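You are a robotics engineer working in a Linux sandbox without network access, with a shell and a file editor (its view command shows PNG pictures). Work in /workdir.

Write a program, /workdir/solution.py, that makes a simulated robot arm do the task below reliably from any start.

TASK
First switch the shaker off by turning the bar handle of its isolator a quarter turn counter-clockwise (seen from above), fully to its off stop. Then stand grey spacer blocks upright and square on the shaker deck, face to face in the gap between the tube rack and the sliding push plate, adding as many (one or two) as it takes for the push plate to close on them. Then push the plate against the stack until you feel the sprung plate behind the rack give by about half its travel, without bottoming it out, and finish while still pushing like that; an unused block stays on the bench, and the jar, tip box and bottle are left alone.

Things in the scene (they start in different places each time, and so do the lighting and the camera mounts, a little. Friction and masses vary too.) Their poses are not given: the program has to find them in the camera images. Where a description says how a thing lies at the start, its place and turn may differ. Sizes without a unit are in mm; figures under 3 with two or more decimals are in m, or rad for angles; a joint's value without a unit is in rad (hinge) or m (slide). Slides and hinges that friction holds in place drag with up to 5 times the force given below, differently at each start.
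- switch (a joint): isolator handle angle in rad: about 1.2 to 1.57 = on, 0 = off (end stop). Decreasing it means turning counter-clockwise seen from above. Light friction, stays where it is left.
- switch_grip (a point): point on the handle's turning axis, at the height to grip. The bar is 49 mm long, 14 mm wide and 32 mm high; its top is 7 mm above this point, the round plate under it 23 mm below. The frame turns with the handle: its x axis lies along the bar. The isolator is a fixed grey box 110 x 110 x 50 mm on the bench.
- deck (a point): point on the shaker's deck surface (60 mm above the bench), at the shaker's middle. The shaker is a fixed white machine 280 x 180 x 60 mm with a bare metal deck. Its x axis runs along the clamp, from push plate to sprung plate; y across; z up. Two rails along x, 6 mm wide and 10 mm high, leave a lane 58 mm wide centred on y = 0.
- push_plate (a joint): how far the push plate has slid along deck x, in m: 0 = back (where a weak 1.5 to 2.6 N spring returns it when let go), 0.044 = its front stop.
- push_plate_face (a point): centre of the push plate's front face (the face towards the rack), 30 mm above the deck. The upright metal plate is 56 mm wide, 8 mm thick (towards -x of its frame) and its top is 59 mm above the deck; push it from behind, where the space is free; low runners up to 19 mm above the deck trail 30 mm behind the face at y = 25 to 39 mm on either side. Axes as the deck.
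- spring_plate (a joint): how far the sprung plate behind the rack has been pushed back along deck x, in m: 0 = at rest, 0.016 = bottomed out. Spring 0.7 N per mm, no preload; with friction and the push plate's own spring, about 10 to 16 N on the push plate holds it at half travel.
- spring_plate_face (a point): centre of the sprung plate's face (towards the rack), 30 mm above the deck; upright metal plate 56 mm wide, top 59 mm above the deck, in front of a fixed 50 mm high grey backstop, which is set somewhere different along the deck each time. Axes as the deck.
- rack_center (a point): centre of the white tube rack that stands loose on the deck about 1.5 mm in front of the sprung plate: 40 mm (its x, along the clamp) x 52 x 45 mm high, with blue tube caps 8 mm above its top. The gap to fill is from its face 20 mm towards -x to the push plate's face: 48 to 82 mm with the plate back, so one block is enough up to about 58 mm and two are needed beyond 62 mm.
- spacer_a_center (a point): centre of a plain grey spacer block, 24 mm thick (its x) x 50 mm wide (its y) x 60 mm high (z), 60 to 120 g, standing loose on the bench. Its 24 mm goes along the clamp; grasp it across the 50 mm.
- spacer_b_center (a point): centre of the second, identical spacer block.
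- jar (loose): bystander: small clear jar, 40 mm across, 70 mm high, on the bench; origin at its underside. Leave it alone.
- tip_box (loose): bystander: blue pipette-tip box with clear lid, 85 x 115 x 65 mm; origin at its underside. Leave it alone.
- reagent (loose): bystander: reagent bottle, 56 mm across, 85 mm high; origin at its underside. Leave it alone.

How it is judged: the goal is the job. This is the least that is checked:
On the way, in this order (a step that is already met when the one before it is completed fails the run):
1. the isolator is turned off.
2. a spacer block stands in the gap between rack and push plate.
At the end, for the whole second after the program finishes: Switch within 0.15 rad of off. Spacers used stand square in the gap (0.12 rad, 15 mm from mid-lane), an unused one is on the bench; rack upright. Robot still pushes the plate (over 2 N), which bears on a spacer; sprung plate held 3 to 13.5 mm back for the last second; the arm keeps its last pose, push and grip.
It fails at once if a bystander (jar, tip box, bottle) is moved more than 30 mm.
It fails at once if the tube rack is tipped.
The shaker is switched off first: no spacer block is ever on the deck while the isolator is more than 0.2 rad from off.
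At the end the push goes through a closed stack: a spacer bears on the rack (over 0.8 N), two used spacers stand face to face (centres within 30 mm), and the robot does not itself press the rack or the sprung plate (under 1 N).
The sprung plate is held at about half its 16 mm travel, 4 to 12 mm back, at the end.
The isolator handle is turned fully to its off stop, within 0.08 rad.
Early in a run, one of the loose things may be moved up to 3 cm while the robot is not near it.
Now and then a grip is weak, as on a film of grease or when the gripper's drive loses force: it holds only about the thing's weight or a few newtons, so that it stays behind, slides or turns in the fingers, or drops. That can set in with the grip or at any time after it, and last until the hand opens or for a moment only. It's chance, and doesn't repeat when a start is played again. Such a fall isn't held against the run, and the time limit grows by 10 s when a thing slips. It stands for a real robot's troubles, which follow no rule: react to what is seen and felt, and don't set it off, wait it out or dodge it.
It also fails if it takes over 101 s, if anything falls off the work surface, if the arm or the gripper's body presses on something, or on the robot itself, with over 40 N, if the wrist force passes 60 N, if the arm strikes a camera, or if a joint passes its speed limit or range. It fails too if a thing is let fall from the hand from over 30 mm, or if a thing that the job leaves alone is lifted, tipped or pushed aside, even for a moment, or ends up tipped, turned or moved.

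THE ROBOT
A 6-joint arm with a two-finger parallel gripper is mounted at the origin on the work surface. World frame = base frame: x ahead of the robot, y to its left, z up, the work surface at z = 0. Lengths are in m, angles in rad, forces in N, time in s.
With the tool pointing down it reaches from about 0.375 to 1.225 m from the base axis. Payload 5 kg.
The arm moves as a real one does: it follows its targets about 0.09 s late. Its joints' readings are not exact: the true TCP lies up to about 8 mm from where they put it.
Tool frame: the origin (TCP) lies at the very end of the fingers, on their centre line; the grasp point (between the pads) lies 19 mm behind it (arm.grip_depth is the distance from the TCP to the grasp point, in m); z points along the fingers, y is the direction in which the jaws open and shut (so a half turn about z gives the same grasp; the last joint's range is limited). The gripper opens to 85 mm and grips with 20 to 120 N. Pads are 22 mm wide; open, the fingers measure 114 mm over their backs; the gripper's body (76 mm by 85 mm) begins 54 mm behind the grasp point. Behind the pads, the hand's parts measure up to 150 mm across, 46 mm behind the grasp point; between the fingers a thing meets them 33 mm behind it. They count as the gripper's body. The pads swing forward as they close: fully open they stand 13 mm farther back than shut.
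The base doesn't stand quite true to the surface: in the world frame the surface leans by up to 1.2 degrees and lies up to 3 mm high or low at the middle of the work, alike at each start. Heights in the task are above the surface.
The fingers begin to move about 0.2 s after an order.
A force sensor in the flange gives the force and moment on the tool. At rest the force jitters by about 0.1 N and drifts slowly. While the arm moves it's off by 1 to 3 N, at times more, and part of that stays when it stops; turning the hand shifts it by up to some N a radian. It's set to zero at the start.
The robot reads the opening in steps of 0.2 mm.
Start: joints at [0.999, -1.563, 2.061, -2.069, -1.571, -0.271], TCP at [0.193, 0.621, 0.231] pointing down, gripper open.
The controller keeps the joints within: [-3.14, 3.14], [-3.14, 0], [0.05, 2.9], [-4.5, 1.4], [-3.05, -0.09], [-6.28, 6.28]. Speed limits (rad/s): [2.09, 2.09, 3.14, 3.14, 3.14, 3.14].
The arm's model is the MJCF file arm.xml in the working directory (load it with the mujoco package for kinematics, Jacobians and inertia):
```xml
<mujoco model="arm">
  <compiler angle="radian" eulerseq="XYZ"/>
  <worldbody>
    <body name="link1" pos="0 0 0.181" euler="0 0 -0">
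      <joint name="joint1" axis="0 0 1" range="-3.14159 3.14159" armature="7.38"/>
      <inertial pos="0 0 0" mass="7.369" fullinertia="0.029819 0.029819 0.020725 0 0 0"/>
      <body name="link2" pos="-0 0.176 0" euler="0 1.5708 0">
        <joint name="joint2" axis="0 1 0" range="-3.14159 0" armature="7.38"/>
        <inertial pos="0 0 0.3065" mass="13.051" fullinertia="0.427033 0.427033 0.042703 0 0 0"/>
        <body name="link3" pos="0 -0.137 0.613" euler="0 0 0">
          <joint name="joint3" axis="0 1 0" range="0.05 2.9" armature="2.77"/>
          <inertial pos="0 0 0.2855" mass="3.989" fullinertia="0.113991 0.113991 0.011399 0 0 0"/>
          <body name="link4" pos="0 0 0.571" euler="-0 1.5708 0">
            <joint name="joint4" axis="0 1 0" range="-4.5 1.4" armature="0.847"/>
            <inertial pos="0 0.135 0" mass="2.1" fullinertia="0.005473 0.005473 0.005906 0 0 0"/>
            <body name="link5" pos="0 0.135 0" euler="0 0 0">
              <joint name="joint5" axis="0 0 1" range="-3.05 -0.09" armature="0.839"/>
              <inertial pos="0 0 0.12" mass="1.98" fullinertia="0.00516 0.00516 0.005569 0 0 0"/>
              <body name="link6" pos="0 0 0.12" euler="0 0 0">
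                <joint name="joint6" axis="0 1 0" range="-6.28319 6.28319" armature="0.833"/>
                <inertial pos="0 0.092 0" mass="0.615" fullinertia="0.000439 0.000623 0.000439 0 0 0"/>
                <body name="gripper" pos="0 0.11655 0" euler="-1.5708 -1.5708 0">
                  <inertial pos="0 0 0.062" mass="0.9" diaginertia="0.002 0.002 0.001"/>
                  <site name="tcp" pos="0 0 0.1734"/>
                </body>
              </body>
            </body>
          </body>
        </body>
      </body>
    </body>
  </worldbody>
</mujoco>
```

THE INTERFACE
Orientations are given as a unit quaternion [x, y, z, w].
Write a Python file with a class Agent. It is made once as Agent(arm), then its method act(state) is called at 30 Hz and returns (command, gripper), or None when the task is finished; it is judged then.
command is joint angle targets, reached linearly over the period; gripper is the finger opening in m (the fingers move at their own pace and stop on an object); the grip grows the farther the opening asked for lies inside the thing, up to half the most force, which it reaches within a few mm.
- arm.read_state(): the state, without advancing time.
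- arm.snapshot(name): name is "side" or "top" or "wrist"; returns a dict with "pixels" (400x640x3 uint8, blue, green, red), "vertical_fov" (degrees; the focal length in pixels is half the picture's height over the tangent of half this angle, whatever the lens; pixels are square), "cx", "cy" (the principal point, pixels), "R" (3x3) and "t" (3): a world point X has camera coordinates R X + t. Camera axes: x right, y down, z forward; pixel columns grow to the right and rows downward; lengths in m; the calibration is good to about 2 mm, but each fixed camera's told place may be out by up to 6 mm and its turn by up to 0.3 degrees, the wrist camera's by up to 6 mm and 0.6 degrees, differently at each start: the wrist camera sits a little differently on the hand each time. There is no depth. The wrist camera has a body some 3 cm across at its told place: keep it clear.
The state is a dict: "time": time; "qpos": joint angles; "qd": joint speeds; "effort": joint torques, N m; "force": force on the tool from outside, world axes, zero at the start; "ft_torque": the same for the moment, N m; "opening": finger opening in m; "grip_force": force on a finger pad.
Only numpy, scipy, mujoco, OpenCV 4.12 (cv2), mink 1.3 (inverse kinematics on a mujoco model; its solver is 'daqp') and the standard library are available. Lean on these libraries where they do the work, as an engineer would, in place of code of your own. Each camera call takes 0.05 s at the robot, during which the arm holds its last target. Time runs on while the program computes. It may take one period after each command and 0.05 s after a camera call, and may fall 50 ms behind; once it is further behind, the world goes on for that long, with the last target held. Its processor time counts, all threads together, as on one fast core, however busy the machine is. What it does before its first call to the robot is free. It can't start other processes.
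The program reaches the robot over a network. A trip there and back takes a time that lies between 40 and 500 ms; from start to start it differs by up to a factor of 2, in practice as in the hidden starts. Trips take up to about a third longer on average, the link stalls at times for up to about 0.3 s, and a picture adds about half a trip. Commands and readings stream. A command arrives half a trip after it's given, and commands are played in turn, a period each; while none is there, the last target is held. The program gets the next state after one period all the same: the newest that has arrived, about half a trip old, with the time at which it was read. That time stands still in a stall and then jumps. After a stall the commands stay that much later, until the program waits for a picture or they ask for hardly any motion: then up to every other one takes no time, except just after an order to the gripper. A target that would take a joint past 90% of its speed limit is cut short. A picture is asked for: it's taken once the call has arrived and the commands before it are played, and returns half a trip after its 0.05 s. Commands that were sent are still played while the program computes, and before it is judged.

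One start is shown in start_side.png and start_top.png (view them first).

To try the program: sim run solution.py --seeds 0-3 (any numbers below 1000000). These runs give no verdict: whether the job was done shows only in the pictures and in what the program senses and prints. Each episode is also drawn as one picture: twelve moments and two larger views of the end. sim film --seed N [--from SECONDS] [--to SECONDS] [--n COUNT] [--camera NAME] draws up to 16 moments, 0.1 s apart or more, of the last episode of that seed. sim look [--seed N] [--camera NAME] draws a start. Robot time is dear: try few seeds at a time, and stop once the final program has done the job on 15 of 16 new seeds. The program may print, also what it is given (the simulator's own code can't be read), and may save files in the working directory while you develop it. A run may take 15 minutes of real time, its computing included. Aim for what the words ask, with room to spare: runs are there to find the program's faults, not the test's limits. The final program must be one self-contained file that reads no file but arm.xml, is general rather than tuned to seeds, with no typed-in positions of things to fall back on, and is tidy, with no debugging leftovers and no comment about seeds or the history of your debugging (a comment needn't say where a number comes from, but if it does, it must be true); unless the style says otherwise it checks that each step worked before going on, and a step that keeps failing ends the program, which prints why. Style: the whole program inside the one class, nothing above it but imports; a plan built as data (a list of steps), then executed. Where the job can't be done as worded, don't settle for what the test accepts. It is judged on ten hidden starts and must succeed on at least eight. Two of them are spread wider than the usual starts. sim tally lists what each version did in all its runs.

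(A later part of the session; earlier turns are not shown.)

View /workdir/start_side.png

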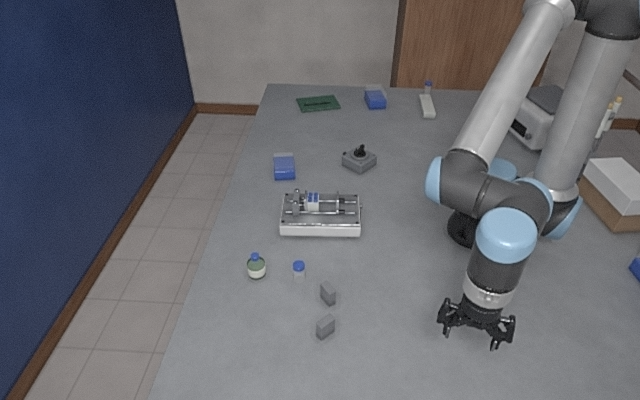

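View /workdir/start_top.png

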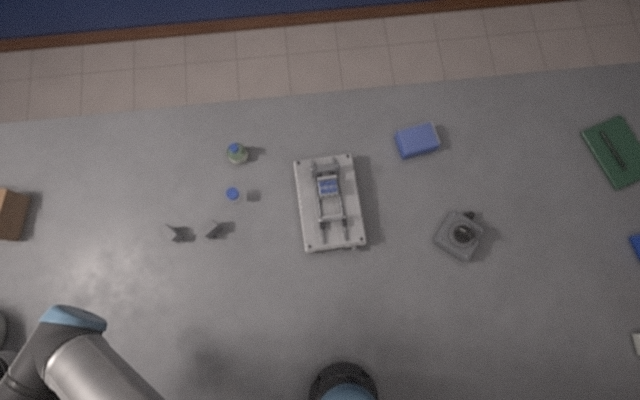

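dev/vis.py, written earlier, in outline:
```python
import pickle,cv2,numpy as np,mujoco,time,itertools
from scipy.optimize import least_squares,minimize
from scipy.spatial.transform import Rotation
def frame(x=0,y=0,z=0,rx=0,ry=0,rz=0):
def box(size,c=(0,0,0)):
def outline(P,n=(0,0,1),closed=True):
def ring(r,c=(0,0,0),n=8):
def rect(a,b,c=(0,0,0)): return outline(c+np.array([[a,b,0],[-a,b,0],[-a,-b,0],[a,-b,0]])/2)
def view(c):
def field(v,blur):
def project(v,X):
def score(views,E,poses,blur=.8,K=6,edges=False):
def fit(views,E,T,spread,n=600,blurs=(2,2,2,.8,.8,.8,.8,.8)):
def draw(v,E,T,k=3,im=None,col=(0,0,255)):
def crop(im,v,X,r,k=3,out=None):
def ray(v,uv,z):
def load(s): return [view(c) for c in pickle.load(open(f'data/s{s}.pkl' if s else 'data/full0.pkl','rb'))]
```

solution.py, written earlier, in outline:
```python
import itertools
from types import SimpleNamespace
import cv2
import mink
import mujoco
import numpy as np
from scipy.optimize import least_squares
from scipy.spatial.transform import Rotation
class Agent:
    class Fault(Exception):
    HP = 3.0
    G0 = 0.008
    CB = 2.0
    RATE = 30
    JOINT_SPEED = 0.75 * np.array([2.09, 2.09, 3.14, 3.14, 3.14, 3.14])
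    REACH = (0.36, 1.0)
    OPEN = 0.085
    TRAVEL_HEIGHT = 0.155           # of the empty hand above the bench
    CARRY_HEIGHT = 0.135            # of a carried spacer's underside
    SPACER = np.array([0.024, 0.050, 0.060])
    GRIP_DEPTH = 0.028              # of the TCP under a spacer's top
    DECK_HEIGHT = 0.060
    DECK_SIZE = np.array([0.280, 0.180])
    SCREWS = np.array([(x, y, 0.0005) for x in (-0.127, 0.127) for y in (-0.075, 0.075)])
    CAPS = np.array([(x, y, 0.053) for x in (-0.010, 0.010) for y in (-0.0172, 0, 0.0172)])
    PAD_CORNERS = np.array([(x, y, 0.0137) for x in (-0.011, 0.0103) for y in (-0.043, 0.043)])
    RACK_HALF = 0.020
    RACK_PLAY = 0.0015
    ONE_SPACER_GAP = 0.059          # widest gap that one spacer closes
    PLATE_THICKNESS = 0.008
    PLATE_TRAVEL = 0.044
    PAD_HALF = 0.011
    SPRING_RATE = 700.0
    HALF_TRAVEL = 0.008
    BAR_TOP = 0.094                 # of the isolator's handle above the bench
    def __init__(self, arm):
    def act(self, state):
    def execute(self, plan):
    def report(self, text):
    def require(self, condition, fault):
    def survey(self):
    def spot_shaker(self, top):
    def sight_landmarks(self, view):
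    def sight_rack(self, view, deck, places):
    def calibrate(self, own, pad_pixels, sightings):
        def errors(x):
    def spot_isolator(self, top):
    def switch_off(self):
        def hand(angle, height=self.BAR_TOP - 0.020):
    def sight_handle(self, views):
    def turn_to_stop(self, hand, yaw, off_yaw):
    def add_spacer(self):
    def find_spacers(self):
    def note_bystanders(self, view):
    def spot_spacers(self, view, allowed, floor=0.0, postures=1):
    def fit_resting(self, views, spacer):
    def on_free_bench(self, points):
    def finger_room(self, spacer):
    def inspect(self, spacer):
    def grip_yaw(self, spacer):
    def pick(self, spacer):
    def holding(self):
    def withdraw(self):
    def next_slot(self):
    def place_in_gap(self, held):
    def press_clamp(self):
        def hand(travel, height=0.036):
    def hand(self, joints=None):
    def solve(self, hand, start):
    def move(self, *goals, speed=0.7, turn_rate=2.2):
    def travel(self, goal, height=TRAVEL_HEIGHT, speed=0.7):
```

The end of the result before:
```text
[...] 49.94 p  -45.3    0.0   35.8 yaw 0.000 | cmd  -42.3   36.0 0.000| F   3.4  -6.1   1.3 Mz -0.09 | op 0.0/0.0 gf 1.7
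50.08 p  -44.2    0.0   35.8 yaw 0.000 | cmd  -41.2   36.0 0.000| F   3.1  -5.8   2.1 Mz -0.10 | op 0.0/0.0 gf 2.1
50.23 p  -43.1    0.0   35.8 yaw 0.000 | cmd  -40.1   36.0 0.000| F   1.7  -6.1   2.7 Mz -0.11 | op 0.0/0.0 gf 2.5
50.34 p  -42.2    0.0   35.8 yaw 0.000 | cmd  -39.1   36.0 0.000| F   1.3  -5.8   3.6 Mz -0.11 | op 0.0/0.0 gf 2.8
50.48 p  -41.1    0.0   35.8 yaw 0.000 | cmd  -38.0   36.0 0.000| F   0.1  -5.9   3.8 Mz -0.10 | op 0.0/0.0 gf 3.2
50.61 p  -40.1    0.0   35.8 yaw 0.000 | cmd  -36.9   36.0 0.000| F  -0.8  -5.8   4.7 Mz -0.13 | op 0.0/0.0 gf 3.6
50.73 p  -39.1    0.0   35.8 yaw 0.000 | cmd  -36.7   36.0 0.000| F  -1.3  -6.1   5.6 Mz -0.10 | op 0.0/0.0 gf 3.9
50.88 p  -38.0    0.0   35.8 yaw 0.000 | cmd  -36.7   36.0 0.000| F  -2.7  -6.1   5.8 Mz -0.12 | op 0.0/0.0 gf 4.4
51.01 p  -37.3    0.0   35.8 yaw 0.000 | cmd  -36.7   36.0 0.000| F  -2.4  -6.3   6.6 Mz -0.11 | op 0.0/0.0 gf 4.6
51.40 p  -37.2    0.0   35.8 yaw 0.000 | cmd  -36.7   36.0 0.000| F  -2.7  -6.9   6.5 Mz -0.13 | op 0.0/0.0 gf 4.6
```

```bash
cd /workdir; cat > dev/hh.py <<'E'
import sys;sys.path.insert(0,'.')
from vis import *
from solution import Agent
from types import SimpleNamespace
def load_run(s):
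    D=pickle.load(open(f'data/r{s}.pkl','rb'));A=Agent(None)
    for k,v in D['A'].items(): setattr(A,k,v)
    A.state=D['log'][-1][0]
    V=[SimpleNamespace(**v,gradients={},clear=np.ones((400,640),np.float32)) for v in D['views']]
    return A,V,D
def dv(A,w): return dict(px=w.pixels,T=A.camera(w),K=w.lens)
def nm(f,x0,st):
    x0=np.array(x0,float)
    for _ in range(3): o=minimize(lambda x:-f(x),x0,method='Nelder-Mead',options=dict(initial_simplex=np.vstack([x0,x0+np.diag(st)]),xatol=1e-5,fatol=1e-4,maxfev=3000));x0=o.x
    return x0,-o.fun
E
cat > dev/t8.py <<'E'
from hh import *
A,V,D=load_run(0);ims=[]
for i in (9,12,10,13,11,14):
    j,E,p,q,T=max([f for f in D['fits'] if f[0]==i],key=lambda f:f[3]);w=V[i]
    if i in(9,12):
        c=np.linalg.inv(A.camera(w))[:3,3];top=A.apply(p,np.array([0,0,.03]));h=A.height_of(p)+.03;top=A.back_project(w,A.project(w,top)[None],.06)[0];p=A.on_bench(top,.03,A.yaw_of(p))
    if i in(10,13):
        x,s=nm(lambda x:A.score([w],A.box((x[0],x[1],x[2])),(p@A.frame(x[3],x[4],x[5],0,x[6]*10))[None])[0],[.024,.05,.06,0,0,0,0],[.001]*7);print(i,x*1e3,s,A.relative(w.hand,p)[:3,3]);E=A.box(A.SPACER)
    else:
        x,s=nm(lambda x:A.score([w],A.rectangle(x[0],x[1],(0,0,.03)),(p@A.frame(x[2],x[3],0,rz=x[4]*10))[None])[0],[.024,.05,0,0,0],[.001]*5);print(i,x*1e3,s);E=A.box(A.SPACER)
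    k=4 if i in(10,13) else 6
    ims.append(crop(draw(dv(A,w),E,p,k),dv(A,w),A.apply(p,np.array([0,0,.015])),320,k))
cv2.imwrite('dev/a.png',tile(ims,3))
E
python dev/t8.py
```

View /workdir/dev/a.png

```text
9 [25.3951 50.7963 -0.8311  1.247  -0.873 ] 0.364298015832901
12 [24.9052 50.0378 -0.7599  0.7095  0.5329] 0.19436371326446533
10 [23.8794 49.9884 60.4683  0.0057  0.0201 -0.1409  0.313 ] 1.1866123676300049 [0.0008 0.0009 0.0046]
13 [24.032  49.7891 60.9198  0.119  -0.0797 -0.0744  1.0402] 0.9690244197845459 [ 0.0014 -0.0003  0.0043]
11 [24.2672 49.7085 -0.1444 -0.0864  0.0979] 1.1114017963409424
14 [24.2423 50.4677  0.0037 -0.0645 -0.4183] 1.254008412361145
```

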